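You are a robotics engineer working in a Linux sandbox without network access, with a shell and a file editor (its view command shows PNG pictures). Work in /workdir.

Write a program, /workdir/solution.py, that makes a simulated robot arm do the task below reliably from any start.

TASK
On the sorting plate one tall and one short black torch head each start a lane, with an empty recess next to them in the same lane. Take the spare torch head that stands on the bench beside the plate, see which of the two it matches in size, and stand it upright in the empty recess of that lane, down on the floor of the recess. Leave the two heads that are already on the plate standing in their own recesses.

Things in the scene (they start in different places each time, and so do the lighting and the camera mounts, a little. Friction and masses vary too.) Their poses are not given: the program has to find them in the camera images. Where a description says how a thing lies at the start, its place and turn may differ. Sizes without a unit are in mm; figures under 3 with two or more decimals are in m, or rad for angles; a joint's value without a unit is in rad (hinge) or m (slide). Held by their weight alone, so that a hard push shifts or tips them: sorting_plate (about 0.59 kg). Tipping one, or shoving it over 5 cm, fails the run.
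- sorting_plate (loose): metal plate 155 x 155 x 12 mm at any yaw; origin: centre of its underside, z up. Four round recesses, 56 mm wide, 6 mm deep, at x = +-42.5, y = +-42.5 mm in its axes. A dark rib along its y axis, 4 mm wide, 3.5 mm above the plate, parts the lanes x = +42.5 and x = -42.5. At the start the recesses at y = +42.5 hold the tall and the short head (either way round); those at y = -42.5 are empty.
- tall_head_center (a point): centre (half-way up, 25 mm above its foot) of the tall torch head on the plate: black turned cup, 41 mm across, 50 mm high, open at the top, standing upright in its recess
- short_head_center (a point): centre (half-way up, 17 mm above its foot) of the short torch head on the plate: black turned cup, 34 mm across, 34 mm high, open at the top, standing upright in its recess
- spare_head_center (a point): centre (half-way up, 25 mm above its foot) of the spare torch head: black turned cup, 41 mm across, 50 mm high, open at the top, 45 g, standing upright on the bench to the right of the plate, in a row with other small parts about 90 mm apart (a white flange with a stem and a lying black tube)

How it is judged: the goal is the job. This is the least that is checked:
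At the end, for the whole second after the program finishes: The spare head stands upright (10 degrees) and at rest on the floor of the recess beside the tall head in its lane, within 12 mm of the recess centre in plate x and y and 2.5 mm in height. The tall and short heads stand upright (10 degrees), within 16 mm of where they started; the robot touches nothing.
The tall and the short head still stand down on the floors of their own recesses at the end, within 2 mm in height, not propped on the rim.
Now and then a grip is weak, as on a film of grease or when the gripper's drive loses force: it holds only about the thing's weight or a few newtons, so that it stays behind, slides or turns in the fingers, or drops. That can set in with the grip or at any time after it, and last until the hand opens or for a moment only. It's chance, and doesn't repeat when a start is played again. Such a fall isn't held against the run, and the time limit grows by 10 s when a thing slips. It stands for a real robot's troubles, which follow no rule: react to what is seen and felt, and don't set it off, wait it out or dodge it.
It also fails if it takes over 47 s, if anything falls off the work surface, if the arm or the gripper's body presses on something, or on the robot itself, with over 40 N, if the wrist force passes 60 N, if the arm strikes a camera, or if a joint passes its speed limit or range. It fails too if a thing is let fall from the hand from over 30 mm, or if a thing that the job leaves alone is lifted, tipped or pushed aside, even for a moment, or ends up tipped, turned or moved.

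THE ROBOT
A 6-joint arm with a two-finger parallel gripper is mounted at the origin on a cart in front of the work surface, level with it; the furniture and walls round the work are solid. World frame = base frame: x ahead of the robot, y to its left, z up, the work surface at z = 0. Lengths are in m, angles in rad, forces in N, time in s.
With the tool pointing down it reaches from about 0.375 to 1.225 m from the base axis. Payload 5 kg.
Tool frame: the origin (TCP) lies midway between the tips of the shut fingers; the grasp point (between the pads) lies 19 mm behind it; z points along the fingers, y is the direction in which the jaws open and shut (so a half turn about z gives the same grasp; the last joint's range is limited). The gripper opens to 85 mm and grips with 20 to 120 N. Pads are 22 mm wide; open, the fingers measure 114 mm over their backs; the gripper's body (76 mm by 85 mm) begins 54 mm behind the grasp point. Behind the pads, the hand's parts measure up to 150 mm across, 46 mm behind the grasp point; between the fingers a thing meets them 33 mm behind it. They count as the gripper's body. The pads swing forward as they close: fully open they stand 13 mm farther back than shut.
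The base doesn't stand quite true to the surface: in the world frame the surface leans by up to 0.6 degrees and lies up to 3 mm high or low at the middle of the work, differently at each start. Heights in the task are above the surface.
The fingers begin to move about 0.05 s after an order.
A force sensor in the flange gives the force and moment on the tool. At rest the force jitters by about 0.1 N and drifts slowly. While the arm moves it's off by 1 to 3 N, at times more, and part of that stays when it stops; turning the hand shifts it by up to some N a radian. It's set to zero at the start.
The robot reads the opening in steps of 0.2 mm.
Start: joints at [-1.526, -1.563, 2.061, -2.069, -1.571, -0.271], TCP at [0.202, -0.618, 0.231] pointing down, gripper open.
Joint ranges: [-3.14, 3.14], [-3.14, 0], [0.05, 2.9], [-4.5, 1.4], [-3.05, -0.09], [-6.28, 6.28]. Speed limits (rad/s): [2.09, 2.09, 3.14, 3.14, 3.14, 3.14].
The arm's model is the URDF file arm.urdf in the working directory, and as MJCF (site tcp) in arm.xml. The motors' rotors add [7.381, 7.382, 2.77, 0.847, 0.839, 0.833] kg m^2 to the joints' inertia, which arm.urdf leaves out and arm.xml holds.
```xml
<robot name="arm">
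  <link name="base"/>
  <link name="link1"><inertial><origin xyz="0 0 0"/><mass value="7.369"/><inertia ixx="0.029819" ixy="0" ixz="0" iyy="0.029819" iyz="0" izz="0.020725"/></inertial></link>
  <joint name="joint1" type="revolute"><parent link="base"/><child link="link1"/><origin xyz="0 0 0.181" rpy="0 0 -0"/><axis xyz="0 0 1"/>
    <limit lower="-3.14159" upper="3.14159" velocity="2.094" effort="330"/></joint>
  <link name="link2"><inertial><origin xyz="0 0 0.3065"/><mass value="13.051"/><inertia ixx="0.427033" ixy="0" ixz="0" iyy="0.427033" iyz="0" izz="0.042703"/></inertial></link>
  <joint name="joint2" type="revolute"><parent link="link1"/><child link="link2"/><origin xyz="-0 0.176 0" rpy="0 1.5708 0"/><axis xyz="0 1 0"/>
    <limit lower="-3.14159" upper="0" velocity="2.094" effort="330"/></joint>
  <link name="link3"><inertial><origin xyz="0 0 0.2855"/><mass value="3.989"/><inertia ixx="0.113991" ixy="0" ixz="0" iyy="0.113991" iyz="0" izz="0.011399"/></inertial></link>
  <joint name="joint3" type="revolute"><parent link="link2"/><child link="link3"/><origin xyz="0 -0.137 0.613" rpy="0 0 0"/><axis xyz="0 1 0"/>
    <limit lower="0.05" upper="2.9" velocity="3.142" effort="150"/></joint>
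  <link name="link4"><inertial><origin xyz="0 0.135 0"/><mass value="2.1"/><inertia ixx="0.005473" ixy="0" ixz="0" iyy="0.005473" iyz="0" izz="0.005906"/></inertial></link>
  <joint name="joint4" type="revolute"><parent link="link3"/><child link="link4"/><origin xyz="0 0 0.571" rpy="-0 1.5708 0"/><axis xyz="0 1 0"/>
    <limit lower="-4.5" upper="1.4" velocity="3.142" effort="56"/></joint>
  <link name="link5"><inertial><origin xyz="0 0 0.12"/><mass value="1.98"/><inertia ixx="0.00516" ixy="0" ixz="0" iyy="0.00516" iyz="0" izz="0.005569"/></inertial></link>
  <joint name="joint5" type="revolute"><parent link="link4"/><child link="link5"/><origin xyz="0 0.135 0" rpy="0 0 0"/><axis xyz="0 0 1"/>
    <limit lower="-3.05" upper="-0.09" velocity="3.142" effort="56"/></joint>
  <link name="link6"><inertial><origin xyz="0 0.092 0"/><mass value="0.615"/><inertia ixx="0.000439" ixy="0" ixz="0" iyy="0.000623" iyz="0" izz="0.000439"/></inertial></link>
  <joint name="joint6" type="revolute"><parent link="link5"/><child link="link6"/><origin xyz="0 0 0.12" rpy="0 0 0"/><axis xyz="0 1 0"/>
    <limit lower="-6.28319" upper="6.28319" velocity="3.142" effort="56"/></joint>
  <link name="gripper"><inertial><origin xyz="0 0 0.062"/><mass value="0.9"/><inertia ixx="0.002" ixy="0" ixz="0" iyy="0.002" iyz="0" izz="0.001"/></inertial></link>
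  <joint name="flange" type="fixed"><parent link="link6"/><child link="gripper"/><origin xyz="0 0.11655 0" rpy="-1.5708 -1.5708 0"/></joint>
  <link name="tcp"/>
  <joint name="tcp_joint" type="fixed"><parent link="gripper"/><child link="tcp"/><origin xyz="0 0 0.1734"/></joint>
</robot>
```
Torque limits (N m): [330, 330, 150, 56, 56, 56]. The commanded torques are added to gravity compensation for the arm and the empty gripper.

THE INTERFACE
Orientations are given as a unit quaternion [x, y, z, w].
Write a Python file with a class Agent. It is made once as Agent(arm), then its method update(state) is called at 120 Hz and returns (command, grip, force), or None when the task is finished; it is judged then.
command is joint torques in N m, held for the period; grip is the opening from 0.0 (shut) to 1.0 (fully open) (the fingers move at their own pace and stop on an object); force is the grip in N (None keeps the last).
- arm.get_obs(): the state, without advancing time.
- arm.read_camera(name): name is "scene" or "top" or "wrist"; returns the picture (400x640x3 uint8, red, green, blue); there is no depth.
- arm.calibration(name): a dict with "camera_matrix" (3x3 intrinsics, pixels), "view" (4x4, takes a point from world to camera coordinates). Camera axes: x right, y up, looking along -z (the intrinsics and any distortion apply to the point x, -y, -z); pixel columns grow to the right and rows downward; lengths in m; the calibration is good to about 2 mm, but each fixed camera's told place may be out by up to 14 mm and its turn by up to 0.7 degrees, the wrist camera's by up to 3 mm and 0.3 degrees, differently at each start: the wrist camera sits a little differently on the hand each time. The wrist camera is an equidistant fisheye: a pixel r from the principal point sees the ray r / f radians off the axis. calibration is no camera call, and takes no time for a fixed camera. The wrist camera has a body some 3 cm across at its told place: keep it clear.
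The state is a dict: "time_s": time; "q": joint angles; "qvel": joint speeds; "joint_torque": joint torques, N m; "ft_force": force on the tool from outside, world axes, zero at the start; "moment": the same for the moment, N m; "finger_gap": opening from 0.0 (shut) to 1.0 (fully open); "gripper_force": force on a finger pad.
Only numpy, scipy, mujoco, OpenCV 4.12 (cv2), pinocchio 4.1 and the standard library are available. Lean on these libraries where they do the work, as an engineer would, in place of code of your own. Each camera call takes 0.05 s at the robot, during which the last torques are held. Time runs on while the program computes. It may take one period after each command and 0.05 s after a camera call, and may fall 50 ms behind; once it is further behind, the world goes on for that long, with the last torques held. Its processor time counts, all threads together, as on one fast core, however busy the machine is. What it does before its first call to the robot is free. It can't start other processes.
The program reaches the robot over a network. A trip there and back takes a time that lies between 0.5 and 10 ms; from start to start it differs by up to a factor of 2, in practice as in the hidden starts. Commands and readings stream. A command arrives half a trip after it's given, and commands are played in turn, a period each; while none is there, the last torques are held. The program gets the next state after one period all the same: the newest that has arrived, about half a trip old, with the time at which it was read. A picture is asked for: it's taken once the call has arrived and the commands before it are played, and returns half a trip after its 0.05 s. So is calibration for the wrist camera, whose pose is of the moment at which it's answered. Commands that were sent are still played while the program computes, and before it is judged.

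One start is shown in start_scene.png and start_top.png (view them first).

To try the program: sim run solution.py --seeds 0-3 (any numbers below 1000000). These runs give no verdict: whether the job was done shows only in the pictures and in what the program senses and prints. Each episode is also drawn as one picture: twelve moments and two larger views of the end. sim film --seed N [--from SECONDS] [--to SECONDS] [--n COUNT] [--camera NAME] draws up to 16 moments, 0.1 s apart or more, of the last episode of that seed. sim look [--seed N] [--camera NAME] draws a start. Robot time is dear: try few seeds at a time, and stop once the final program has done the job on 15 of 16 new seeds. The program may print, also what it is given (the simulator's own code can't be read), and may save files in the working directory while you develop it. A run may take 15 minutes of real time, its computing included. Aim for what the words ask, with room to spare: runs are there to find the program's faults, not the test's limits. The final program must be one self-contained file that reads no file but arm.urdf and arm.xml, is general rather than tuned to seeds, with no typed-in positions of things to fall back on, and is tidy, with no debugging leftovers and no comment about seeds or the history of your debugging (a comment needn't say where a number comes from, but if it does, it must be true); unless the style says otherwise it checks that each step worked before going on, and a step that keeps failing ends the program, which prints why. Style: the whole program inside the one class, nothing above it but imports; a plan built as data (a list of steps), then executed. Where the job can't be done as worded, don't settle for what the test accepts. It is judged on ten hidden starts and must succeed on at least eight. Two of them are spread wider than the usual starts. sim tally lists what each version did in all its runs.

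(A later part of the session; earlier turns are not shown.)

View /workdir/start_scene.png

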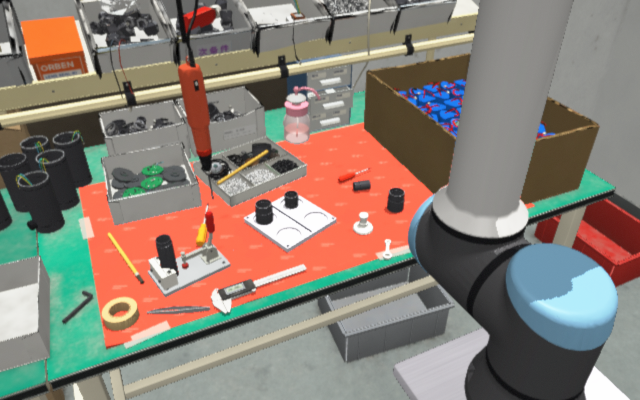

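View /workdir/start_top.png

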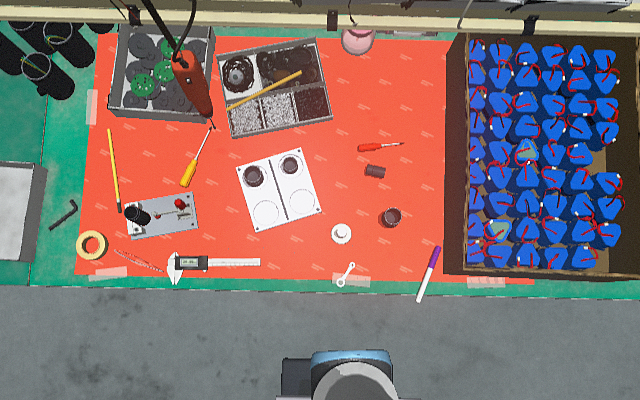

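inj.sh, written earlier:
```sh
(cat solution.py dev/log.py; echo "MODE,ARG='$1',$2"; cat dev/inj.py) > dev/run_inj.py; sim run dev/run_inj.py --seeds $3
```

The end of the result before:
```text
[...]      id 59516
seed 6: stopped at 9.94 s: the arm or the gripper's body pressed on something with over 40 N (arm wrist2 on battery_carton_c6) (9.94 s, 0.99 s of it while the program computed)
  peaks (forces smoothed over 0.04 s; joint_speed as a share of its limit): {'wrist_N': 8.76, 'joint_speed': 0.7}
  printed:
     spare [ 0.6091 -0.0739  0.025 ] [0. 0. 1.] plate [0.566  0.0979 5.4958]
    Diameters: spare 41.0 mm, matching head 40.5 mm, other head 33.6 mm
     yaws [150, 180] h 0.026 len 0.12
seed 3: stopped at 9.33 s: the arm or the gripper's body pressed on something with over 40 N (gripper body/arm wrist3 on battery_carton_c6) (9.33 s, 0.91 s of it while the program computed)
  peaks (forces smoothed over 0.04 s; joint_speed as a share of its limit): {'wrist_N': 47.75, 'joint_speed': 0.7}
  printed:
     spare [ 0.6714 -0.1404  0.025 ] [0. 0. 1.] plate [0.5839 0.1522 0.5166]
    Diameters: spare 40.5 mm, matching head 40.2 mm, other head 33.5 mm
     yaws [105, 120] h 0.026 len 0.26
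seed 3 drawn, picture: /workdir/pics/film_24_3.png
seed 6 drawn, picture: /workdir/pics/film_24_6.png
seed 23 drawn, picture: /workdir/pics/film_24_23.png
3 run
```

```bash
cd /workdir; PYTHONPATH=dev python3 - <<'E'
from ed import *
edit(
(between('    def plan_transfer','    def grasp(self'),'''    def plan_transfer(self):
        """Choose the grasp, the turn of the hand at the recess, and the route between.

        A fallen head whose mouth the hand cannot get over is only turned round for now.
        """
        yield from self.pause()
        pick, q_pick = self.roomiest(self.grasps(self.spare), self.q_ref)
        seated = [*self.recess(self.lane, -1), self.RECESS_FLOOR + self.size[1] / 2]
        goals = [self.pose(seated, [0, 0, yaw]) for yaw in self.angles(24)]
        if self.lies(self.spare) and self.blocked(q_pick):
            pick, q_pick = self.roomiest(self.grasps(self.spare, slant=0.0), self.q_ref)
            goals = [self.easiest_lie()]
        hold = np.linalg.inv(self.spare) @ pick
        place, _ = self.roomiest([goal @ hold for goal in goals], q_pick)
        route = self.find_route(self.spare[:2, 3], goals[0][:2, 3])
        self.transfer = SimpleNamespace(pick=pick, place=place, hold=hold, route=route)

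'''),
('''    def crowding(self, q):
        """Penalty for how near the hand and wrist, taken as spheres, come to obstacles."""''','''    def gaps(self, q):
        """For each kind of obstacle, its distances from the spheres that stand for hand and wrist."""'''),
(between('        gaps = np.array([np.hypot','    def reachable'),'''        return {kind: np.hypot(distance, (centres[:, 2] - height).clip(0)) - radii
                for kind, (distance, height) in self.obstacles(centres[:, :2]).items()}

    def crowding(self, q):
        return sum(np.sum((1 - gaps / 0.025).clip(0) ** 2) for gaps in self.gaps(q).values())

    def blocked(self, q):
        gaps = self.gaps(q)
        return min(gaps[kind].min() for kind in ("small", "bulky", "heads")) < 0

'''),
(between('    def grasps','    def free_spot'),'''    def grasps(self, head, slant=np.pi / 4):
        """Hand poses that hold a head: along its axis or, if it lies, slanting over its mouth."""
        depth = self.pose([0, 0, self.size[1] / 2 - self.TIPS_ABOVE_FOOT])
        if not self.lies(head):
            return [head @ self.pointing_down(0, yaw) @ depth for yaw in self.angles(24)]
        beside_plate = 0.005 < self.plate_distance(head[:2, 3]) < 0.05
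        aim = head[:3, 3] + [0, 0, 0.006 * beside_plate]
        slanted = self.pointing_down(aim, np.arctan2(head[1, 2], head[0, 2])) @ self.pose(0, [0, -slant, 0])
        return [slanted @ self.pose(0, [0, 0, yaw]) @ depth for yaw in self.angles(2)]

    def easiest_lie(self):
        """A pose nearby for the fallen head, on open mat and with room for the slanting grasp."""
        near = self.obstacles(self.grid)
        room = np.min([near["small"][0], near["plate"][0], near["bulky"][0] - 0.05,
                       self.grid[..., 0] - self.clutter.front - 0.05], 0)
        merit = room.clip(max=0.07) - 0.1 * np.linalg.norm(self.grid - self.spare[:2, 3], axis=-1)
        spot = [*self.grid.reshape(-1, 2)[merit.argmax()], self.size[0] / 2]
        options = []
        for axis in self.circle(12):
            head = self.pose(spot, [*axis * np.pi / 2, 0])
            joints = [self.solve_joints(hand, self.q_ref) for hand in self.grasps(head)]
            options += [(self.crowding(q) - 0.2 * head[:3, 2] @ self.spare[:3, 2], *head[:2, 2])
                        for q in joints if q is not None]
        self.require(options, "there is no place to turn the fallen head round")
        _, x, y = min(options)
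        turn = np.arctan2(y, x) - np.arctan2(self.spare[1, 2], self.spare[0, 2])
        return self.pose(spot, [0, 0, turn]) @ self.pose(-self.spare[:3, 3]) @ self.spare

'''),
('camera[2] > 0.5 *','camera[2] > 0.7 *'),
('''            arc = foot[foot[:, 1] < foot[:, 1].mean()]
''','''            end = min(foot, rim, key=lambda ring: ring[:, 1].min())
            arc = end[end[:, 1] < end[:, 1].mean()]
'''),
('side-on, its foot."""','side-on, its end."""'),
('"the floor of the recess was not felt"','"the head was not felt to touch down"'),
)
s=open('dev/inj.py').read()
s=s.replace("""            yield from s.move(s.at_height(h,.026)@s.pose(0,[0,.85,0]),.2)""","""            yield from s.move(s.at_height(h,.03),.2);h=s.pointing_down(h[:3,3],ARG)
            yield from s.move(s.at_height(h,.03),.2)
            yield from s.move(s.at_height(h,.026)@s.pose(0,[0,-.85,0]),.2)""")
s=s.replace("    def update(s,st):","""    def blocked(s,q):
        b=super().blocked(q);print(' gaps',{k:round(v.min(),3) for k,v in s.gaps(q).items()})
        if ARG==0.01 and s.fired==2:s.fired=3;return True
        return b
    def update(s,st):""")
open('dev/inj.py','w').write(s)
E
bash dev/inj.sh lay 0.01 14;  bash dev/inj.sh lay 0 24
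```

```text
seed 14: ran (41.27 s, 2.12 s of it while the program computed)
  peaks (forces smoothed over 0.04 s; joint_speed as a share of its limit): {'wrist_N': 8.89, 'joint_speed': 0.7}
  printed:
     spare [ 0.5586 -0.0065  0.025 ] [0. 0. 1.] plate [0.5455 0.1545 2.2607]
    Diameters: spare 41.5 mm, matching head 40.8 mm, other head 34.9 mm
     yaws [135, 180] h 0.026 len 0.26
    13.6 s: step 'carry' failed: INJECTED lay
     spare [0.5869 0.0478 0.0205] [ 0.99  0.16 -0.04] plate [0.5455 0.1546 2.2604]
    16.7 s: step 'check result' failed: the spare is tilted, 170.8 mm from the recess centre
     gaps {'small': np.float64(0.072), 'bulky': np.float64(-0.046), 'heads': np.float64(0.019), 'plate': np.float64(0.008)}
     yaws [9, -30] h 0.075 len 0.04
     touch dz 0.6
     spare [0.6139 0.0184 0.0205] [ 0.85 -0.52 -0.08] plate [0.5456 0.1546 2.2609]
    27.4 s: step 'check result' failed: the spare is tilted, 187.6 mm from the recess centre
     gaps {'small': np.float64(0.06), 'bulky': np.float64(0.025), 'heads': np.float64(0.08), 'plate': np.float64(0.054)}
     yaws [-31, -121] h 0.075 len 0.21
     touch dz 1.1
     spare [0.5507 0.2142 0.031 ] [0. 0. 1.] plate [0.5454 0.1546 2.2609]
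    Checked: the spare is upright, 0.4 mm from the recess centre
    Done: the spare head stands in the recess of the matching lane.
     survey 0.0, measur 0.2, locate 5.3, match_ 6.8, plan_t 6.9, grasp 7.0, carry 8.8, set_do 13.6, releas 13.7, review 14.1, locate 15.1, check_ 16.5, plan_t 16.7, grasp 16.8, carry 19.0, seat 21.2, releas 23.5, review 24.8, locate 25.8, check_ 27.1, plan_t 27.4, grasp 27.4, carry 29.8, seat 33.8, releas 36.0, review 37.2, locate 38.4, check_ 39.8
     Q 0.99 1.00 0.97 0.98(z29 t0.3) 0.98 0.97 0.97 1.00 0.97 0.47(z15 t8.1) 0.41(z28 t8.5) 0.26(z17 t11.7) 0.99(z22 t9.3) 0.99(z22 t36.0) 1.00(taper 0.91) 0.97 1.00 0.98 0.47(z19 t10.9) 0.27(z22 t5.3) 1.00(z24 t14.3) 1.00(z22 t30.8) 0.26(z10 t1.3) 1.00(taper 0.66) 0.98 1.00 0.97 0.95(z29 t0.6) 0.95
     marks first [ 3.5 74.1] min [1.  0.1] max [ 8.  74.1]
     id 74042
seed 14 drawn, picture: /workdir/pics/film_25_14.png
1 run
seed 24: ran (41.13 s, 2.02 s of it while the program computed)
  peaks (forces smoothed over 0.04 s; joint_speed as a share of its limit): {'wrist_N': 7.45, 'joint_speed': 0.71}
  printed:
     spare [ 0.521  -0.0565  0.025 ] [0. 0. 1.] plate [0.5463 0.1752 0.0432]
    Diameters: spare 40.2 mm, matching head 40.1 mm, other head 33.2 mm
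     yaws [180, -135] h 0.026 len 0.19
    13.9 s: step 'carry' failed: INJECTED lay
     spare [ 0.5561 -0.0566  0.0205] [ 1.    0.01 -0.04] plate [0.5464 0.1756 0.0443]
    16.8 s: step 'check result' failed: the spare is tilted, 189.8 mm from the recess centre
     gaps {'small': np.float64(0.006), 'bulky': np.float64(0.032), 'heads': np.float64(0.185), 'plate': np.float64(0.093)}
     yaws [1, 59] h 0.075 len 0.19
    20.2 s: step 'carry' failed: the head slipped in the fingers
     spare [ 0.5565 -0.0595  0.0205] [ 1.    0.03 -0.04] plate [0.5464 0.1755 0.0451]
    27.1 s: step 'check result' failed: the spare is tilted, 193.0 mm from the recess centre
     gaps {'small': np.float64(0.006), 'bulky': np.float64(0.032), 'heads': np.float64(0.187), 'plate': np.float64(0.095)}
     yaws [2, 59] h 0.075 len 0.20
     touch dz 2.3
     spare [0.5064 0.1321 0.031 ] [0. 0. 1.] plate [0.5464 0.1756 0.0454]
    Checked: the spare is upright, 1.1 mm from the recess centre
    Done: the spare head stands in the recess of the matching lane.
     survey 0.0, measur 0.2, locate 5.3, match_ 6.8, plan_t 6.9, grasp 7.0, carry 8.7, set_do 13.9, releas 14.0, review 14.3, locate 15.4, check_ 16.6, plan_t 16.8, grasp 16.9, carry 19.2, set_do 20.2, releas 23.1, review 24.4, locate 25.6, check_ 26.8, plan_t 27.1, grasp 27.1, carry 29.4, seat 33.5, releas 35.6, review 36.8, locate 38.3, check_ 39.6
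     Q 1.00 0.91 0.95 0.96(z22 t0.8) 0.95 0.95 1.00 0.92 0.97 0.70(z18 t20.9) 0.30(z18 t12.9) 1.00(z19 t45.6) 1.00(z19 t2.1) 0.99(z19 t44.0) 1.00(taper 0.73) 1.00 0.92 0.89 0.64(z19 t22.8) 0.31(z21 t14.3) 0.99(z19 t46.6) 0.99(z19 t3.1) 0.99(z19 t43.4) 1.00(taper 0.75) 1.00 0.95 0.92 0.89(z31 t1.5) 0.92
     marks first [-2.5 41.3] min [-9.  38.4] max [ -0.5 165. ]
     id 49600
seed 24 drawn, picture: /workdir/pics/film_26_24.png
1 run
```

```bash
cd /workdir; PYTHONPATH=dev python3 - <<'E'
from ed import *
edit(('if best.quality < 0.75 or best.pose[2, 2] < 0.9:','if not upright or best.quality < 0.8:'),
('''        if best.pose[2, 2] > np.cos(self.UPRIGHT_TILT):
''','''        upright = best.pose[2, 2] > np.cos(self.UPRIGHT_TILT)
        if upright:
'''),
('''            return self.head_rings(self.pose(values[:3]) @ pose @ self.pose(0, [*values[3:5], 0]), self.size, values[5])
''','''            moved = self.pose(values[:3]) @ pose @ self.pose(0, [*values[3:5], 0])
            return self.head_rings(moved, self.size, taper=values[5])
'''))
s=open('dev/inj.py').read()
s=s.replace("        yield from super().carry()","""        if MODE=='prop' and not s.fired:
            s.fired=2;d=(s.recess(s.lane,1)-s.recess(s.lane,-1))/.085*ARG;s.transfer.place[:2,3]+=d
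        yield from super().carry()""")
s=s.replace("        if r and MODE=='drop':","""        if MODE=='high' and s.fired==0 and s.cur=='carry' and s.hand_pose(st['q'])[2,3]>ARG and s.plate_distance(s.hand_pose(st['q'])[:2,3])<.1:s.fired=1;print('INJECT',s.now())
        if r and MODE in('drop','high'):""").replace("if s.fired==0 and s.cur=='carry' and s.plate","if MODE=='drop' and s.fired==0 and s.cur=='carry' and s.plate")
open('dev/inj.py','w').write(s)
E
bash dev/inj.sh prop 0.012 25;  bash dev/inj.sh high 0.05 20
```

```bash
cd /workdir; sed -n 1,275p solution.py; awk 'length>120' solution.py; sim tally
```

```text
seed 25: ran (26.12 s, 1.76 s of it while the program computed)
  peaks (forces smoothed over 0.04 s; joint_speed as a share of its limit): {'wrist_N': 7.24, 'joint_speed': 0.7}
  printed:
     spare [ 0.5484 -0.0265  0.025 ] [0. 0. 1.] plate [0.6141 0.1108 5.4554]
    Diameters: spare 40.6 mm, matching head 40.4 mm, other head 33.5 mm
     yaws [150, 180] h 0.026 len 0.14
     touch dz 5.7
     spare [0.5611 0.1197 0.034 ] [-0.14 -0.15  0.98] plate [0.614  0.1105 5.4556]
    16.5 s: step 'check result' failed: the spare is tilted, 14.8 mm from the recess centre
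     yaws [-150, -150] h 0.03 len 0.01
     touch dz 0.1
     spare [0.5544 0.1124 0.031 ] [0. 0. 1.] plate [0.6141 0.1106 5.4552]
    Checked: the spare is upright, 0.8 mm from the recess centre
    Done: the spare head stands in the recess of the matching lane.
     survey 0.0, measur 0.2, locate 5.3, match_ 6.7, plan_t 6.8, grasp 6.8, carry 8.7, seat 11.4, releas 12.6, review 13.8, locate 14.8, check_ 16.3, plan_t 16.5, grasp 16.5, carry 18.4, seat 19.4, releas 21.1, review 22.3, locate 23.4, check_ 24.7
     Q 0.98 0.94 0.93 0.89(z25 t0.7) 0.89 0.90 0.98 0.95 0.94 0.85(z33 t11.7) 0.38(z26 t34.2) 0.33(z29 t15.1) 0.56(z32 t14.4) 0.49(z37 t9.0) 1.00 0.95 0.92 0.91(z33 t1.2) 0.91
     marks first [ 3.5 68.9] min [ 2.  68.7] max [  4.  172.6]
     id 84618
seed 25 drawn, picture: /workdir/pics/film_27_25.png
1 run
seed 20: ran (31.55 s, 1.8 s of it while the program computed)
  peaks (forces smoothed over 0.04 s; joint_speed as a share of its limit): {'wrist_N': 9.82, 'joint_speed': 0.7}
  printed:
     spare [ 0.4442 -0.1202  0.025 ] [0. 0. 1.] plate [0.5875 0.172  0.1444]
    Diameters: spare 40.9 mm, matching head 40.7 mm, other head 33.9 mm
     yaws [75, 105] h 0.054 len 0.33
    INJECT 12.15
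    12.6 s: step 'carry' failed: the head slipped in the fingers
     spare [0.5059 0.0063 0.025 ] [0. 0. 1.] plate [0.5873 0.1718 0.1433]
    19.6 s: step 'check result' failed: the spare is upright, 183.2 mm from the recess centre
     yaws [-135, -120] h 0.026 len 0.18
     touch dz 0.3
     spare [0.6362 0.136  0.031 ] [0. 0. 1.] plate [0.5872 0.1718 0.1419]
    Checked: the spare is upright, 0.9 mm from the recess centre
    Done: the spare head stands in the recess of the matching lane.
     survey 0.0, measur 0.2, locate 5.4, match_ 7.5, plan_t 7.5, grasp 7.6, carry 9.4, set_do 12.6, releas 15.4, review 16.6, locate 18.1, check_ 19.5, plan_t 19.6, grasp 19.7, carry 21.5, seat 24.7, releas 26.2, review 27.4, locate 28.6, check_ 30.1
     Q 0.99 0.98 0.96 0.96(z26 t0.5) 0.97 0.97 1.00 0.98 0.97 0.97(z26 t0.7) 0.97 1.00 0.98 0.97 0.95(z32 t0.6) 0.95
     marks first [  2.  155.4] min [-15.   12.3] max [  8.  155.4]
     id 71075
seed 20 drawn, picture: /workdir/pics/film_28_20.png
1 run
```

```text
from collections import Counter
from itertools import product
from types import SimpleNamespace

import cv2
import mujoco
import numpy as np
from scipy import ndimage
from scipy.interpolate import CubicSpline
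from scipy.optimize import least_squares
from scipy.spatial.transform import Rotation


class Agent:
    """Stands the spare torch head in the empty recess of the lane whose head it matches.

    Every step of the plan is a generator that yields joint torques and raises StepFailed
    when its check fails. Things are located by fitting their outlines to edges in the
    pictures. Poses are 4x4 matrices; a head's frame is at its centre, z towards the open end.
    """

    class StepFailed(Exception):
        """A step did not achieve its aim; the message says why."""

    # The parts (m); head sizes are (diameter, height).
    TALL = np.array([0.041, 0.050])
    SHORT = np.array([0.034, 0.034])
    PLATE_HALF = 0.0775
    PLATE_TOP = 0.012
    RECESS_OFFSET = 0.0425
    RECESS_RADIUS = 0.028
    RECESS_FLOOR = 0.006
    UPRIGHT_TILT = np.radians(5)

    # The map of the bench, and the heights assumed for the clutter seen on it (m).
    MAP_LOW = np.array([0.25, -0.50])
    MAP_HIGH = np.array([1.05, 0.70])
    CELL = 0.003
    SMALL_CLUTTER = 0.04
    BULKY_CLUTTER = 0.20

    # Heights of the fingertips (survey, hover) and of the carried head's foot (m).
    SURVEY_HEIGHT = 0.31
    HOVER_HEIGHT = 0.11
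    LOW_CARRY = 0.026
    HIGH_CARRY = 0.075

    # The hand.
    FULL_GAP = 0.085
    FINGER_PLAY = 0.024
    TIPS_ABOVE_FOOT = 0.015
    GRIP_FORCE = 45.0
    TOUCH_FORCE = 4.0
    BUMP_FORCE = 18.0
    SLIP_PIXELS = 6.0

    # The arm; gains are per unit of inertia.
    PERIOD = 1 / 120
    KP, KD, KI = 400.0, 32.0, 1500.0
    JOINT_SPEED = np.array([1.2, 1.2, 1.6, 1.6, 1.6, 2.2])
    TRAVEL_SPEED, APPROACH_SPEED, CARRY_SPEED, TOUCH_SPEED = 0.55, 0.15, 0.085, 0.012

    MAX_FAILURES = 4

    def __init__(self, arm):
        cv2.setNumThreads(1)
        self.arm = arm
        self.model = mujoco.MjModel.from_xml_path("arm.xml")
        self.model.opt.gravity[:] = 0
        self.model.opt.disableflags |= mujoco.mjtDisableBit.mjDSBL_CONSTRAINT
        self.data = mujoco.MjData(self.model)
        axes = [np.arange(lo, hi, self.CELL) for lo, hi in zip(self.MAP_LOW, self.MAP_HIGH)]
        self.grid = np.stack(np.meshgrid(*axes, indexing="ij"), -1)

        self.state = arm.get_obs()
        self.q_ref = np.array(self.state["q"])
        self.integral = np.zeros(6)
        self.force_bias = np.zeros(3)
        self.gap = self.FULL_GAP
        self.cameras = {name: self.load_camera(name) for name in ("top", "wrist")}

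        self.plate = None       # x, y, yaw
        self.lane_heads = None  # the two heads on the plate
        self.lane = None        # sign of plate x in the matching lane
        self.spare = None       # pose of the spare head
        self.size = self.TALL   # its size, a first guess until it is matched
        self.clutter = None     # what else the top camera saw on the bench
        self.views = []         # wrist pictures taken since the scene last changed
        self.transfer = None    # grasp and route
        self.mark = None        # how the held head looked when it was gripped

        # After a failure the step's remedy is run and the plan goes on at `resume`.
        plan = [
            dict(name="survey", run=self.survey, resume="survey"),
            dict(name="measure plate", run=self.measure_plate, resume="measure plate"),
            dict(name="locate spare", run=self.locate_spare, resume="measure plate"),
            dict(name="match lane", run=self.match_lane, resume="measure plate"),
            dict(name="plan transfer", run=self.plan_transfer, resume="review"),
            dict(name="grasp", run=self.grasp, resume="release"),
            dict(name="carry", run=self.carry, remedy=self.set_down, resume="release"),
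            dict(name="seat", run=self.seat, remedy=self.set_down, resume="release"),
            dict(name="release", run=self.release, resume="release"),
            dict(name="review", run=self.review, resume="review"),
            dict(name="locate spare again", run=self.locate_spare, resume="review"),
            dict(name="check result", run=self.check_result, resume="plan transfer"),
        ]
        self.torques = self.execute(plan)

    def update(self, state):
        self.state = state
        self.force_bias += (state["ft_force"] - self.force_bias) * self.PERIOD
        torque = next(self.torques, None)
        return None if torque is None else (torque, self.gap / self.FULL_GAP, self.GRIP_FORCE)

    def execute(self, plan):
        names = [step["name"] for step in plan]
        failures = Counter()
        index = 0
        while index < len(plan):
            step = plan[index]
            try:
                yield from step["run"]()
                index += 1
            except self.StepFailed as reason:
                failures[index] += 1
                print(f"{self.now():.1f} s: step '{step['name']}' failed: {reason}")
                if "remedy" in step:
                    yield from step["remedy"]()
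                if failures[index] >= self.MAX_FAILURES:
                    print(f"Giving up: step '{step['name']}' keeps failing: {reason}")
                    return
                index = names.index(step["resume"])
        print("Done: the spare head stands in the recess of the matching lane.")

    def require(self, condition, reason):
        if not condition:
            raise self.StepFailed(reason)

    # ------------------------------------------------------------------ steps

    def survey(self):
        """Find the plate, the spare head and the clutter roughly, with the top camera."""
        view = yield from self.look("top")
        self.plate = self.find_plate(view)
        to_the_right = (self.grid[..., 1] < self.plate[1]) & (self.plate_distance(self.grid) > 0.01)
        self.spare = self.find_spare([view], to_the_right)
        self.clutter = self.map_clutter(view)

    def measure_plate(self):
        """Two views half a turn apart give the plate's pose and the wrist camera's offset."""
        yield from self.rise(self.SURVEY_HEIGHT - 0.03)
        overhead = self.survey_pose(facing_spare=False)
        yield from self.move(overhead, self.TRAVEL_SPEED)
        self.views = [(yield from self.look("wrist"))]
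        half_turn = 3.1 if self.q_ref[5] < -np.pi / 2 else -3.1
        yield from self.move(overhead @ self.pose(0, [0, 0, half_turn]), self.TRAVEL_SPEED)
        self.views.append((yield from self.look("wrist")))
        self.fit_plate(calibrate=True)
        self.clutter.shift = self.plate[:2] - self.clutter.plate_seen
        self.lane_heads = [self.fit_lane_head(lane) for lane in (-1, 1)]
        self.spare = self.find_spare_near(self.spare[:2, 3])

    def locate_spare(self):
        """Look at the spare head from close by and fit its pose."""
        over = [self.pointing_down([*self.spare[:2, 3], self.TIPS_ABOVE_FOOT], yaw)
                for yaw in self.angles(24)]
        hand, _ = self.roomiest(over, self.q_ref)
        yield from self.move(self.at_height(hand, self.HOVER_HEIGHT), self.TRAVEL_SPEED, (0, 0.7))
        earlier = [view for view in self.views if self.in_sight(view, self.spare[:3, 3])]
        self.views = [*earlier, (yield from self.look("wrist"))]
        self.spare = self.fit_spare()

    def match_lane(self):
        """Choose the lane whose head has the size of the spare."""
        yield from self.pause()
        spare = self.fit_size(self.spare[:2, 3], 0.0)
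        match, other = sorted(self.lane_heads, key=lambda head: abs(head.size[0] - spare.size[0]))
        print("Diameters: spare {:.1f} mm, matching head {:.1f} mm, other head {:.1f} mm".format(
            *(1000 * head.size[0] for head in (spare, match, other))))
        self.require(abs(other.size[0] - spare.size[0]) - abs(match.size[0] - spare.size[0]) > 0.002,
                     "the spare does not clearly match one of the two heads")
        self.lane = match.lane
        self.size = self.TALL if match.size[0] > other.size[0] else self.SHORT

    def plan_transfer(self):
        """Choose the grasp, the turn of the hand at the recess, and the route between.

        A fallen head whose mouth the hand cannot get over is only turned round for now.
        """
        yield from self.pause()
        pick, q_pick = self.roomiest(self.grasps(self.spare), self.q_ref)
        seated = [*self.recess(self.lane, -1), self.RECESS_FLOOR + self.size[1] / 2]
        goals = [self.pose(seated, [0, 0, yaw]) for yaw in self.angles(24)]
        if self.lies(self.spare) and self.blocked(q_pick):
            pick, q_pick = self.roomiest(self.grasps(self.spare, slant=0.0), self.q_ref)
            goals = [self.easiest_lie()]
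        hold = np.linalg.inv(self.spare) @ pick
        place, _ = self.roomiest([goal @ hold for goal in goals], q_pick)
        route = self.find_route(self.spare[:2, 3], goals[0][:2, 3])
        self.transfer = SimpleNamespace(pick=pick, place=place, hold=hold, route=route)

    def grasp(self):
        pick = self.transfer.pick
        self.gap = self.size[0] + self.FINGER_PLAY
        yield from self.move(self.at_height(pick, self.HOVER_HEIGHT - 0.025), self.TRAVEL_SPEED)
        yield from self.move(pick, self.APPROACH_SPEED)
        yield from self.move_fingers(0.0)
        self.require(self.holding(), "the fingers did not close on the head")
        self.mark = self.held_mark((yield from self.look("wrist")))

    def carry(self):
        """Lift the head and take it over the recess, upright, watching it in the fingers."""
        transfer = self.transfer
        seated = transfer.place @ np.linalg.inv(transfer.hold)
        centres = transfer.route + [0, 0, self.size[1] / 2]
        path = [self.turned(self.spare, seated, share, centre) @ transfer.hold
                for share, centre in zip(np.linspace(0, 1, len(centres)), centres)]
        yield from self.move(path[0], self.CARRY_SPEED, watch=True)
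        yield from self.follow(path, self.CARRY_SPEED, watch=True)

    def seat(self):
        """Lower the head into the recess until it is felt to stand."""
        place = self.transfer.place
        yield from self.move(self.at_height(place, place[2, 3] + 0.011), self.CARRY_SPEED, watch=True)
        touched = yield from self.touch_down(place[2, 3] - 0.009)
        self.require(touched, "the head was not felt to touch down")

    def set_down(self):
        """If the head is still in the fingers, lower it to rest on the nearest free spot."""
        yield from self.wait(0.1)
        if not self.holding():
            return
        hand = self.hand_pose(self.q_ref)
        centre = (hand @ np.linalg.inv(self.transfer.hold))[:3, 3]
        spot = self.free_spot(centre[:2])
        hand[:2, 3] += spot - centre[:2]
        drop = centre[2] - self.size[1] / 2 - self.RECESS_FLOOR * (self.plate_distance(spot) < 0)
        longest_slide = self.size[1] - self.TIPS_ABOVE_FOOT
        try:
            if np.any(spot != centre[:2]):
                yield from self.move(hand, self.CARRY_SPEED / 2)
            if drop > longest_slide:
                yield from self.move(self.at_height(hand, hand[2, 3] - drop + longest_slide), self.CARRY_SPEED)
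            yield from self.touch_down(hand[2, 3] - drop - 0.003, 1.5 * self.TOUCH_SPEED)
        except self.StepFailed as reason:
            print(f"Setting the head down stopped early: {reason}")

    def release(self):
        """Let go and back off; fingers that have shut on nothing open only once clear."""
        self.spare[:2, 3] = self.hand_pose(self.q_ref)[:2, 3]
        if self.finger_gap() > self.size[0] / 2:
            yield from self.move_fingers(self.size[0] + self.FINGER_PLAY)
            self.require(not self.holding(), "the fingers did not open")
        yield from self.rise(self.HOVER_HEIGHT)
        self.gap = self.FULL_GAP

    def review(self):
        """See from above where the plate and the spare head are now."""
        yield from self.move(self.survey_pose(facing_spare=True), self.TRAVEL_SPEED, (0.3, 1))
        self.views = [(yield from self.look("wrist"))]
        self.fit_plate(calibrate=False)
        self.lane_heads = [self.fit_lane_head(lane) for lane in (-1, 1)]
        self.spare = self.find_spare_near(self.spare[:2, 3])

    def check_result(self):
        """A head that is upright with its whole foot inside the recess stands on the floor."""
        yield from self.wait(0.1)
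        foot = self.spare[:3, 3] - self.spare[:3, 2] * self.size[1] / 2
        offset = np.linalg.norm(foot[:2] - self.recess(self.lane, -1))
        upright = self.spare[2, 2] > np.cos(self.UPRIGHT_TILT)
        finding = f"the spare is {'upright' if upright else 'tilted'}, {1000 * offset:.1f} mm from the recess centre"
        self.require(upright and offset < self.RECESS_RADIUS - self.size[0] / 2, finding)
        print(f"Checked: {finding}")

    # ------------------------------------------------------------------ geometry
versions 1-2: 2 runs
version 3, dev/run.py: 4 runs, on seeds 0-3; peak wrist force 10 N, highest fall 0 mm, largest shift of a thing to be left alone 0 mm
version 4, dev/run.py: 4 runs, on seeds 1,3,6,9; peak wrist force 9 N, highest fall 0 mm, largest shift of a thing to be left alone 0 mm
version 5, dev/run.py: 4 runs, on seeds 9,15,20,23; peak wrist force 12 N, highest fall 0 mm, largest shift of a thing to be left alone 0 mm
version 6, dev/run.py: 4 runs, on seeds 9,17,20,25; peak wrist force 10 N, highest fall 0 mm, largest shift of a thing to be left alone 0 mm
version 7, dev/run_inj.py: 1 runs, on seeds 2; peak wrist force 9 N, highest fall 11 mm, largest shift of a thing to be left alone 4 mm
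version 8, dev/run_inj.py: 1 runs, on seeds 4; peak wrist force 8 N, highest fall 5 mm, largest shift of a thing to be left alone 0 mm
version 9, dev/run_inj.py: 1 runs, on seeds 23; peak wrist force 15 N, highest fall 0 mm, largest shift of a thing to be left alone 1 mm
version 10, dev/run_inj.py: 3 runs, on seeds 3,6,23; peak wrist force 48 N, highest fall 1 mm, largest shift of a thing to be left alone 0 mm
version 11, dev/run_inj.py: 1 runs, on seeds 14; peak wrist force 9 N, highest fall 0 mm, largest shift of a thing to be left alone 0 mm
version 12, dev/run_inj.py: 1 runs, on seeds 24; peak wrist force 8 N, highest fall 0 mm, largest shift of a thing to be left alone 0 mm
version 13, dev/run_inj.py: 1 runs, on seeds 25; peak wrist force 7 N, highest fall 0 mm, largest shift of a thing to be left alone 0 mm
version 14, dev/run_inj.py: 1 runs, on seeds 20; peak wrist force 10 N, highest fall 33 mm, largest shift of a thing to be left alone 0 mm
The program as it stands hasn't run.
```

```bash
cd /workdir; sim run solution.py --seeds 1000-1007
```

```text
seed 1000: ran (19.97 s, 1.39 s of it while the program computed)
  peaks (forces smoothed over 0.04 s; joint_speed as a share of its limit): {'wrist_N': 8.55, 'joint_speed': 0.7}
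  printed:
    Diameters: spare 40.5 mm, matching head 40.3 mm, other head 33.8 mm
    Checked: the spare is upright, 0.4 mm from the recess centre
    Done: the spare head stands in the recess of the matching lane.
seed 1001: ran (19.12 s, 1.34 s of it while the program computed)
  peaks (forces smoothed over 0.04 s; joint_speed as a share of its limit): {'wrist_N': 8.68, 'joint_speed': 0.7}
  printed:
    Diameters: spare 40.1 mm, matching head 39.9 mm, other head 33.2 mm
    Checked: the spare is upright, 0.9 mm from the recess centre
    Done: the spare head stands in the recess of the matching lane.
seed 1002: ran (17.25 s, 1.29 s of it while the program computed)
  peaks (forces smoothed over 0.04 s; joint_speed as a share of its limit): {'wrist_N': 8.45, 'joint_speed': 0.7}
  printed:
    Diameters: spare 40.9 mm, matching head 40.6 mm, other head 33.6 mm
    Checked: the spare is upright, 0.5 mm from the recess centre
    Done: the spare head stands in the recess of the matching lane.
seed 1003: ran (19.74 s, 1.47 s of it while the program computed)
  peaks (forces smoothed over 0.04 s; joint_speed as a share of its limit): {'wrist_N': 11.48, 'joint_speed': 0.7}
  printed:
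    Diameters: spare 40.9 mm, matching head 40.9 mm, other head 33.8 mm
    Checked: the spare is upright, 0.8 mm from the recess centre
    Done: the spare head stands in the recess of the matching lane.
seed 1004: ran (18.74 s, 1.48 s of it while the program computed)
  peaks (forces smoothed over 0.04 s; joint_speed as a share of its limit): {'wrist_N': 8.65, 'joint_speed': 0.7}
  printed:
    Diameters: spare 40.6 mm, matching head 40.5 mm, other head 34.0 mm
    Checked: the spare is upright, 1.0 mm from the recess centre
    Done: the spare head stands in the recess of the matching lane.
seed 1005: ran (18.32 s, 1.21 s of it while the program computed)
  peaks (forces smoothed over 0.04 s; joint_speed as a share of its limit): {'wrist_N': 7.97, 'joint_speed': 0.7}
  printed:
    Diameters: spare 40.6 mm, matching head 40.2 mm, other head 33.8 mm
    Checked: the spare is upright, 0.8 mm from the recess centre
    Done: the spare head stands in the recess of the matching lane.
seed 1006: ran (18.9 s, 1.27 s of it while the program computed)
  peaks (forces smoothed over 0.04 s; joint_speed as a share of its limit): {'wrist_N': 7.57, 'joint_speed': 0.7}
  printed:
    Diameters: spare 40.2 mm, matching head 40.2 mm, other head 33.7 mm
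    Checked: the spare is upright, 0.4 mm from the recess centre
    Done: the spare head stands in the recess of the matching lane.
seed 1007: ran (18.42 s, 1.14 s of it while the program computed)
  peaks (forces smoothed over 0.04 s; joint_speed as a share of its limit): {'wrist_N': 7.8, 'joint_speed': 0.7}
  printed:
    Diameters: spare 40.2 mm, matching head 40.3 mm, other head 33.7 mm
    Checked: the spare is upright, 0.8 mm from the recess centre
    Done: the spare head stands in the recess of the matching lane.
seed 1000 drawn, picture: /workdir/pics/film_36_1000.png
seed 1001 drawn, picture: /workdir/pics/film_36_1001.png
seed 1002 drawn, picture: /workdir/pics/film_36_1002.png
seed 1003 drawn, picture: /workdir/pics/film_36_1003.png
seed 1004 drawn, picture: /workdir/pics/film_36_1004.png
seed 1005 drawn, picture: /workdir/pics/film_36_1005.png
seed 1006 drawn, picture: /workdir/pics/film_36_1006.png
seed 1007 drawn, picture: /workdir/pics/film_36_1007.png
8 run
```

```bash
cd /workdir; sim run solution.py --seeds 1008-1015 | grep -v drawn; sim tally | tail -3; python3 - <<'E'
import cv2,glob,numpy as np
I=[cv2.putText(cv2.resize(cv2.imread(glob.glob(f'pics/film_*_{s}.png')[0])[720:1020,130:470],None,fx=1.4,fy=1.4,interpolation=cv2.INTER_CUBIC),str(s),(5,25),0,.8,(0,255,255),2) for s in range(1000,1016)]
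cv2.imwrite('m.png',np.vstack([np.hstack(I[i:i+4]) for i in range(0,16,4)]))
E
```

View /workdir/m.png

```text
seed 1008: ran (20.76 s, 1.43 s of it while the program computed)
  peaks (forces smoothed over 0.04 s; joint_speed as a share of its limit): {'wrist_N': 7.63, 'joint_speed': 0.7}
  printed:
    Diameters: spare 41.1 mm, matching head 41.1 mm, other head 34.4 mm
    Checked: the spare is upright, 1.0 mm from the recess centre
    Done: the spare head stands in the recess of the matching lane.
seed 1009: ran (17.9 s, 1.38 s of it while the program computed)
  peaks (forces smoothed over 0.04 s; joint_speed as a share of its limit): {'wrist_N': 7.84, 'joint_speed': 0.7}
  printed:
    Diameters: spare 40.3 mm, matching head 40.2 mm, other head 33.6 mm
    Checked: the spare is upright, 1.5 mm from the recess centre
    Done: the spare head stands in the recess of the matching lane.
seed 1010: ran (21.1 s, 1.27 s of it while the program computed)
  peaks (forces smoothed over 0.04 s; joint_speed as a share of its limit): {'wrist_N': 7.76, 'joint_speed': 0.7}
  printed:
    Diameters: spare 40.5 mm, matching head 40.4 mm, other head 33.6 mm
    Checked: the spare is upright, 0.5 mm from the recess centre
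    Done: the spare head stands in the recess of the matching lane.
seed 1011: ran (19.1 s, 1.33 s of it while the program computed)
  peaks (forces smoothed over 0.04 s; joint_speed as a share of its limit): {'wrist_N': 10.6, 'joint_speed': 0.7}
  printed:
    Diameters: spare 41.4 mm, matching head 41.4 mm, other head 34.2 mm
    Checked: the spare is upright, 0.7 mm from the recess centre
    Done: the spare head stands in the recess of the matching lane.
seed 1012: ran (20.22 s, 1.22 s of it while the program computed)
  peaks (forces smoothed over 0.04 s; joint_speed as a share of its limit): {'wrist_N': 7.63, 'joint_speed': 0.7}
  printed:
    Diameters: spare 41.7 mm, matching head 40.6 mm, other head 33.6 mm
    Checked: the spare is upright, 0.4 mm from the recess centre
    Done: the spare head stands in the recess of the matching lane.
seed 1013: ran (19.29 s, 1.23 s of it while the program computed)
  peaks (forces smoothed over 0.04 s; joint_speed as a share of its limit): {'wrist_N': 10.02, 'joint_speed': 0.7}
  printed:
    Diameters: spare 40.4 mm, matching head 40.1 mm, other head 33.3 mm
    Checked: the spare is upright, 0.3 mm from the recess centre
    Done: the spare head stands in the recess of the matching lane.
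seed 1014: ran (19.85 s, 1.12 s of it while the program computed)
  peaks (forces smoothed over 0.04 s; joint_speed as a share of its limit): {'wrist_N': 8.12, 'joint_speed': 0.7}
  printed:
    Diameters: spare 40.7 mm, matching head 40.3 mm, other head 33.4 mm
    Checked: the spare is upright, 1.4 mm from the recess centre
    Done: the spare head stands in the recess of the matching lane.
seed 1015: ran (19.71 s, 1.27 s of it while the program computed)
  peaks (forces smoothed over 0.04 s; joint_speed as a share of its limit): {'wrist_N': 7.15, 'joint_speed': 0.7}
  printed:
    Diameters: spare 41.3 mm, matching head 40.9 mm, other head 34.1 mm
    Checked: the spare is upright, 0.9 mm from the recess centre
    Done: the spare head stands in the recess of the matching lane.
8 run
version 13, dev/run_inj.py: 1 runs, on seeds 25; peak wrist force 7 N, highest fall 0 mm, largest shift of a thing to be left alone 0 mm
version 14, dev/run_inj.py: 1 runs, on seeds 20; peak wrist force 10 N, highest fall 33 mm, largest shift of a thing to be left alone 0 mm
version 15, solution.py as it stands: 16 runs, on seeds 1000-1015; peak wrist force 12 N, highest fall 0 mm, largest shift of a thing to be left alone 0 mm
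```

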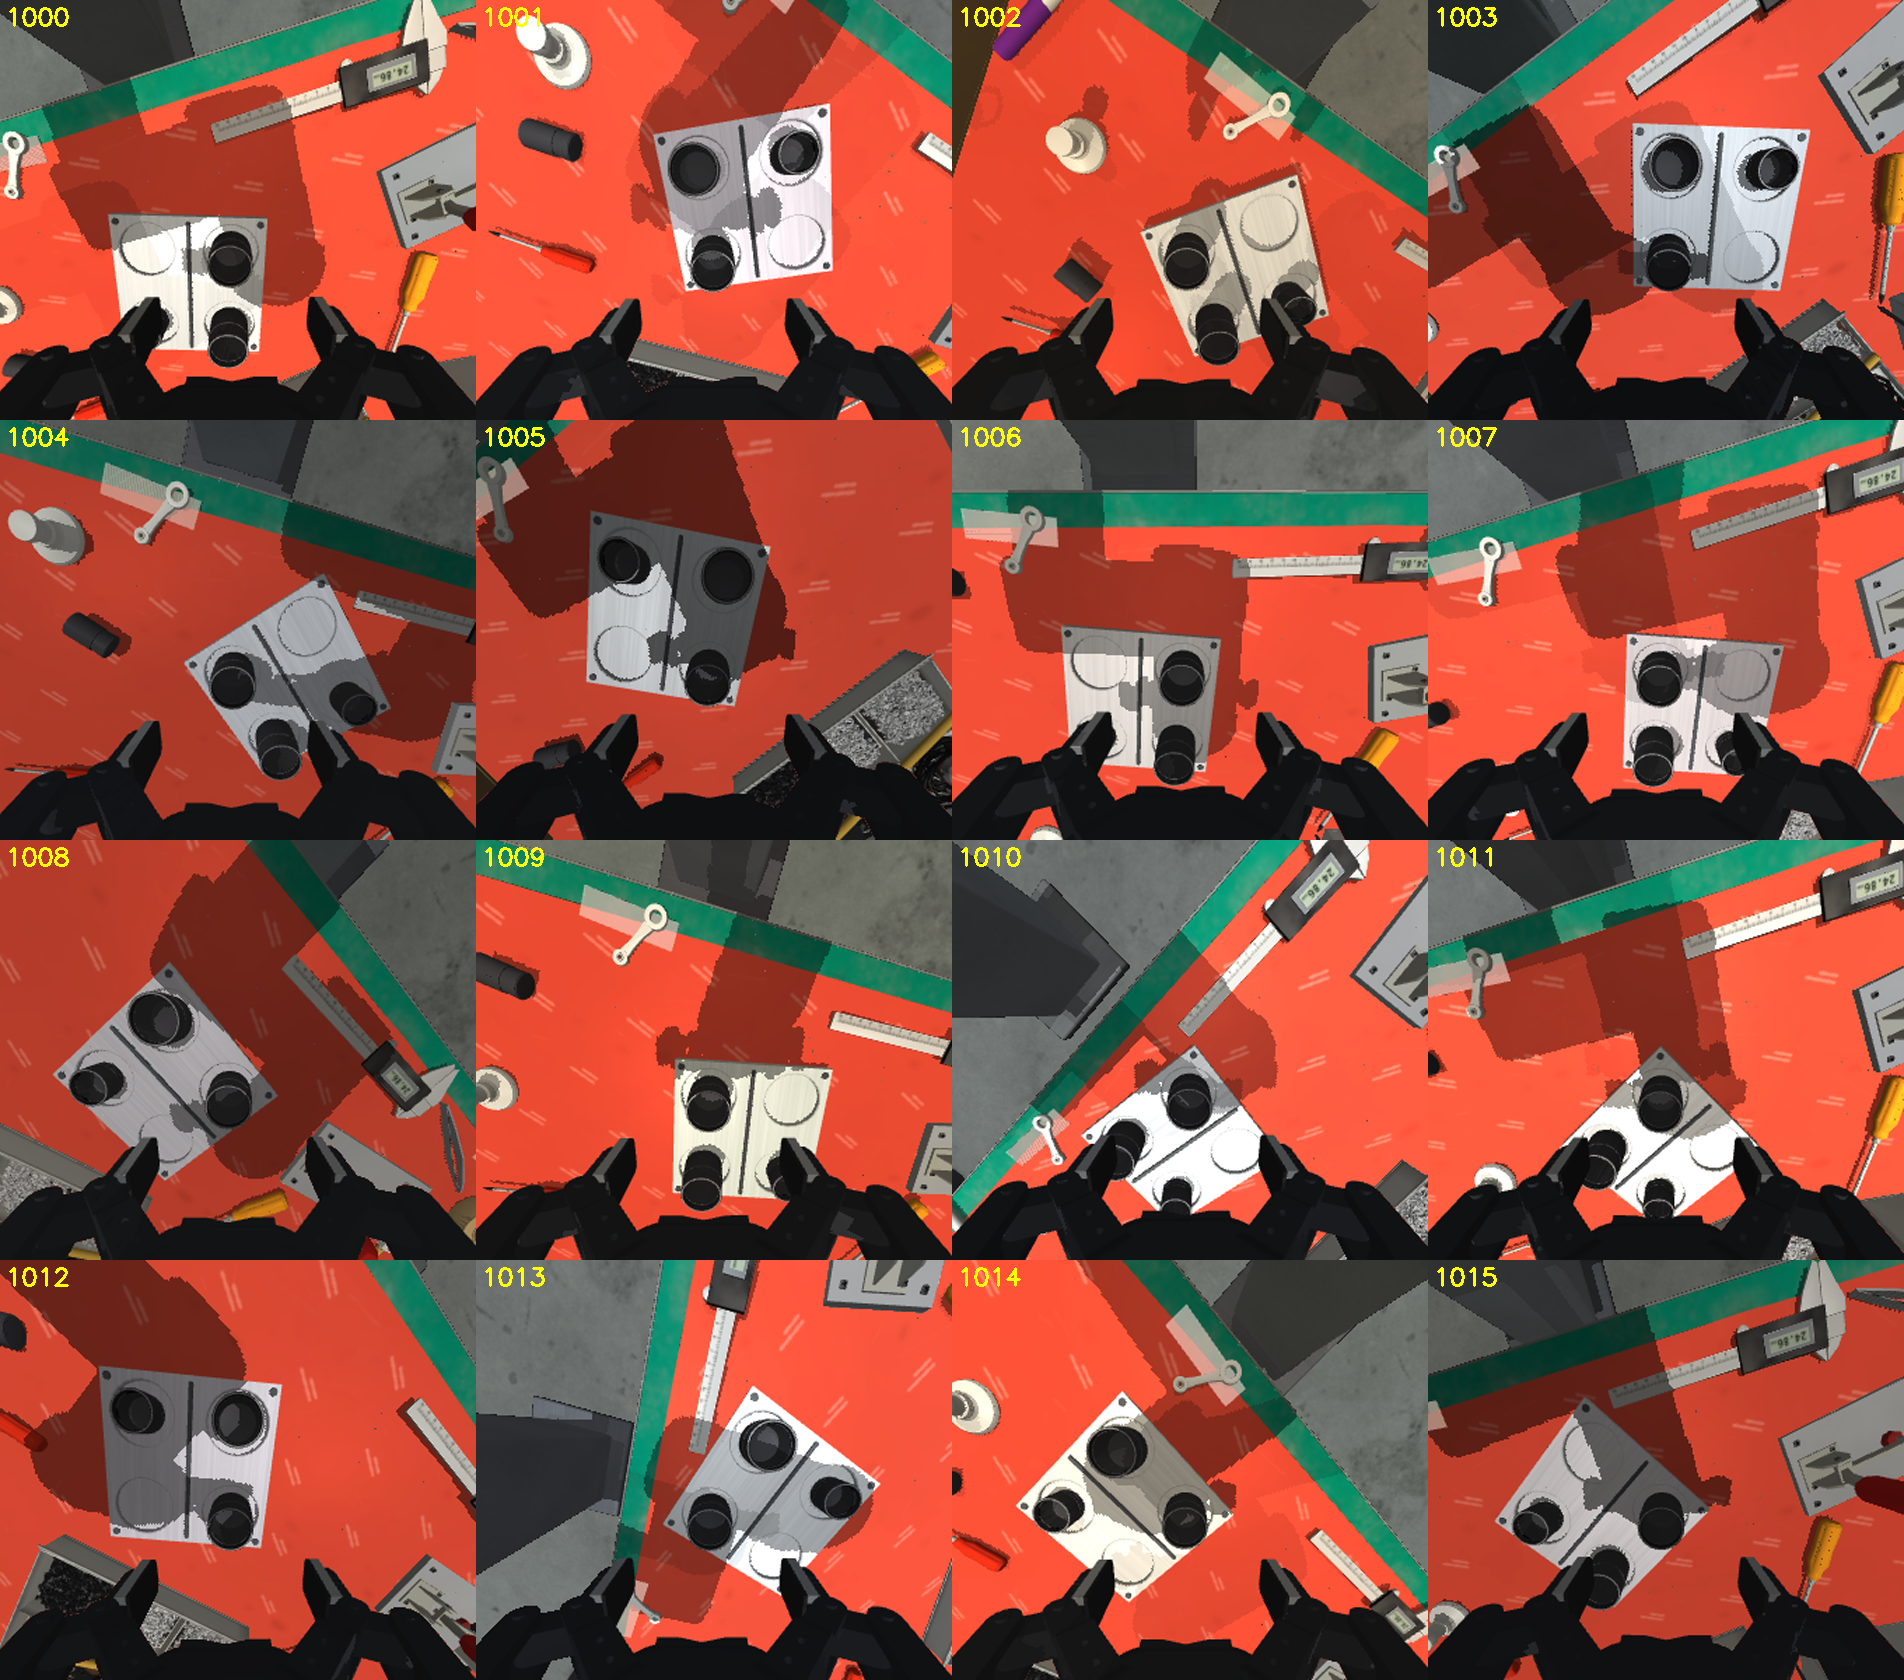

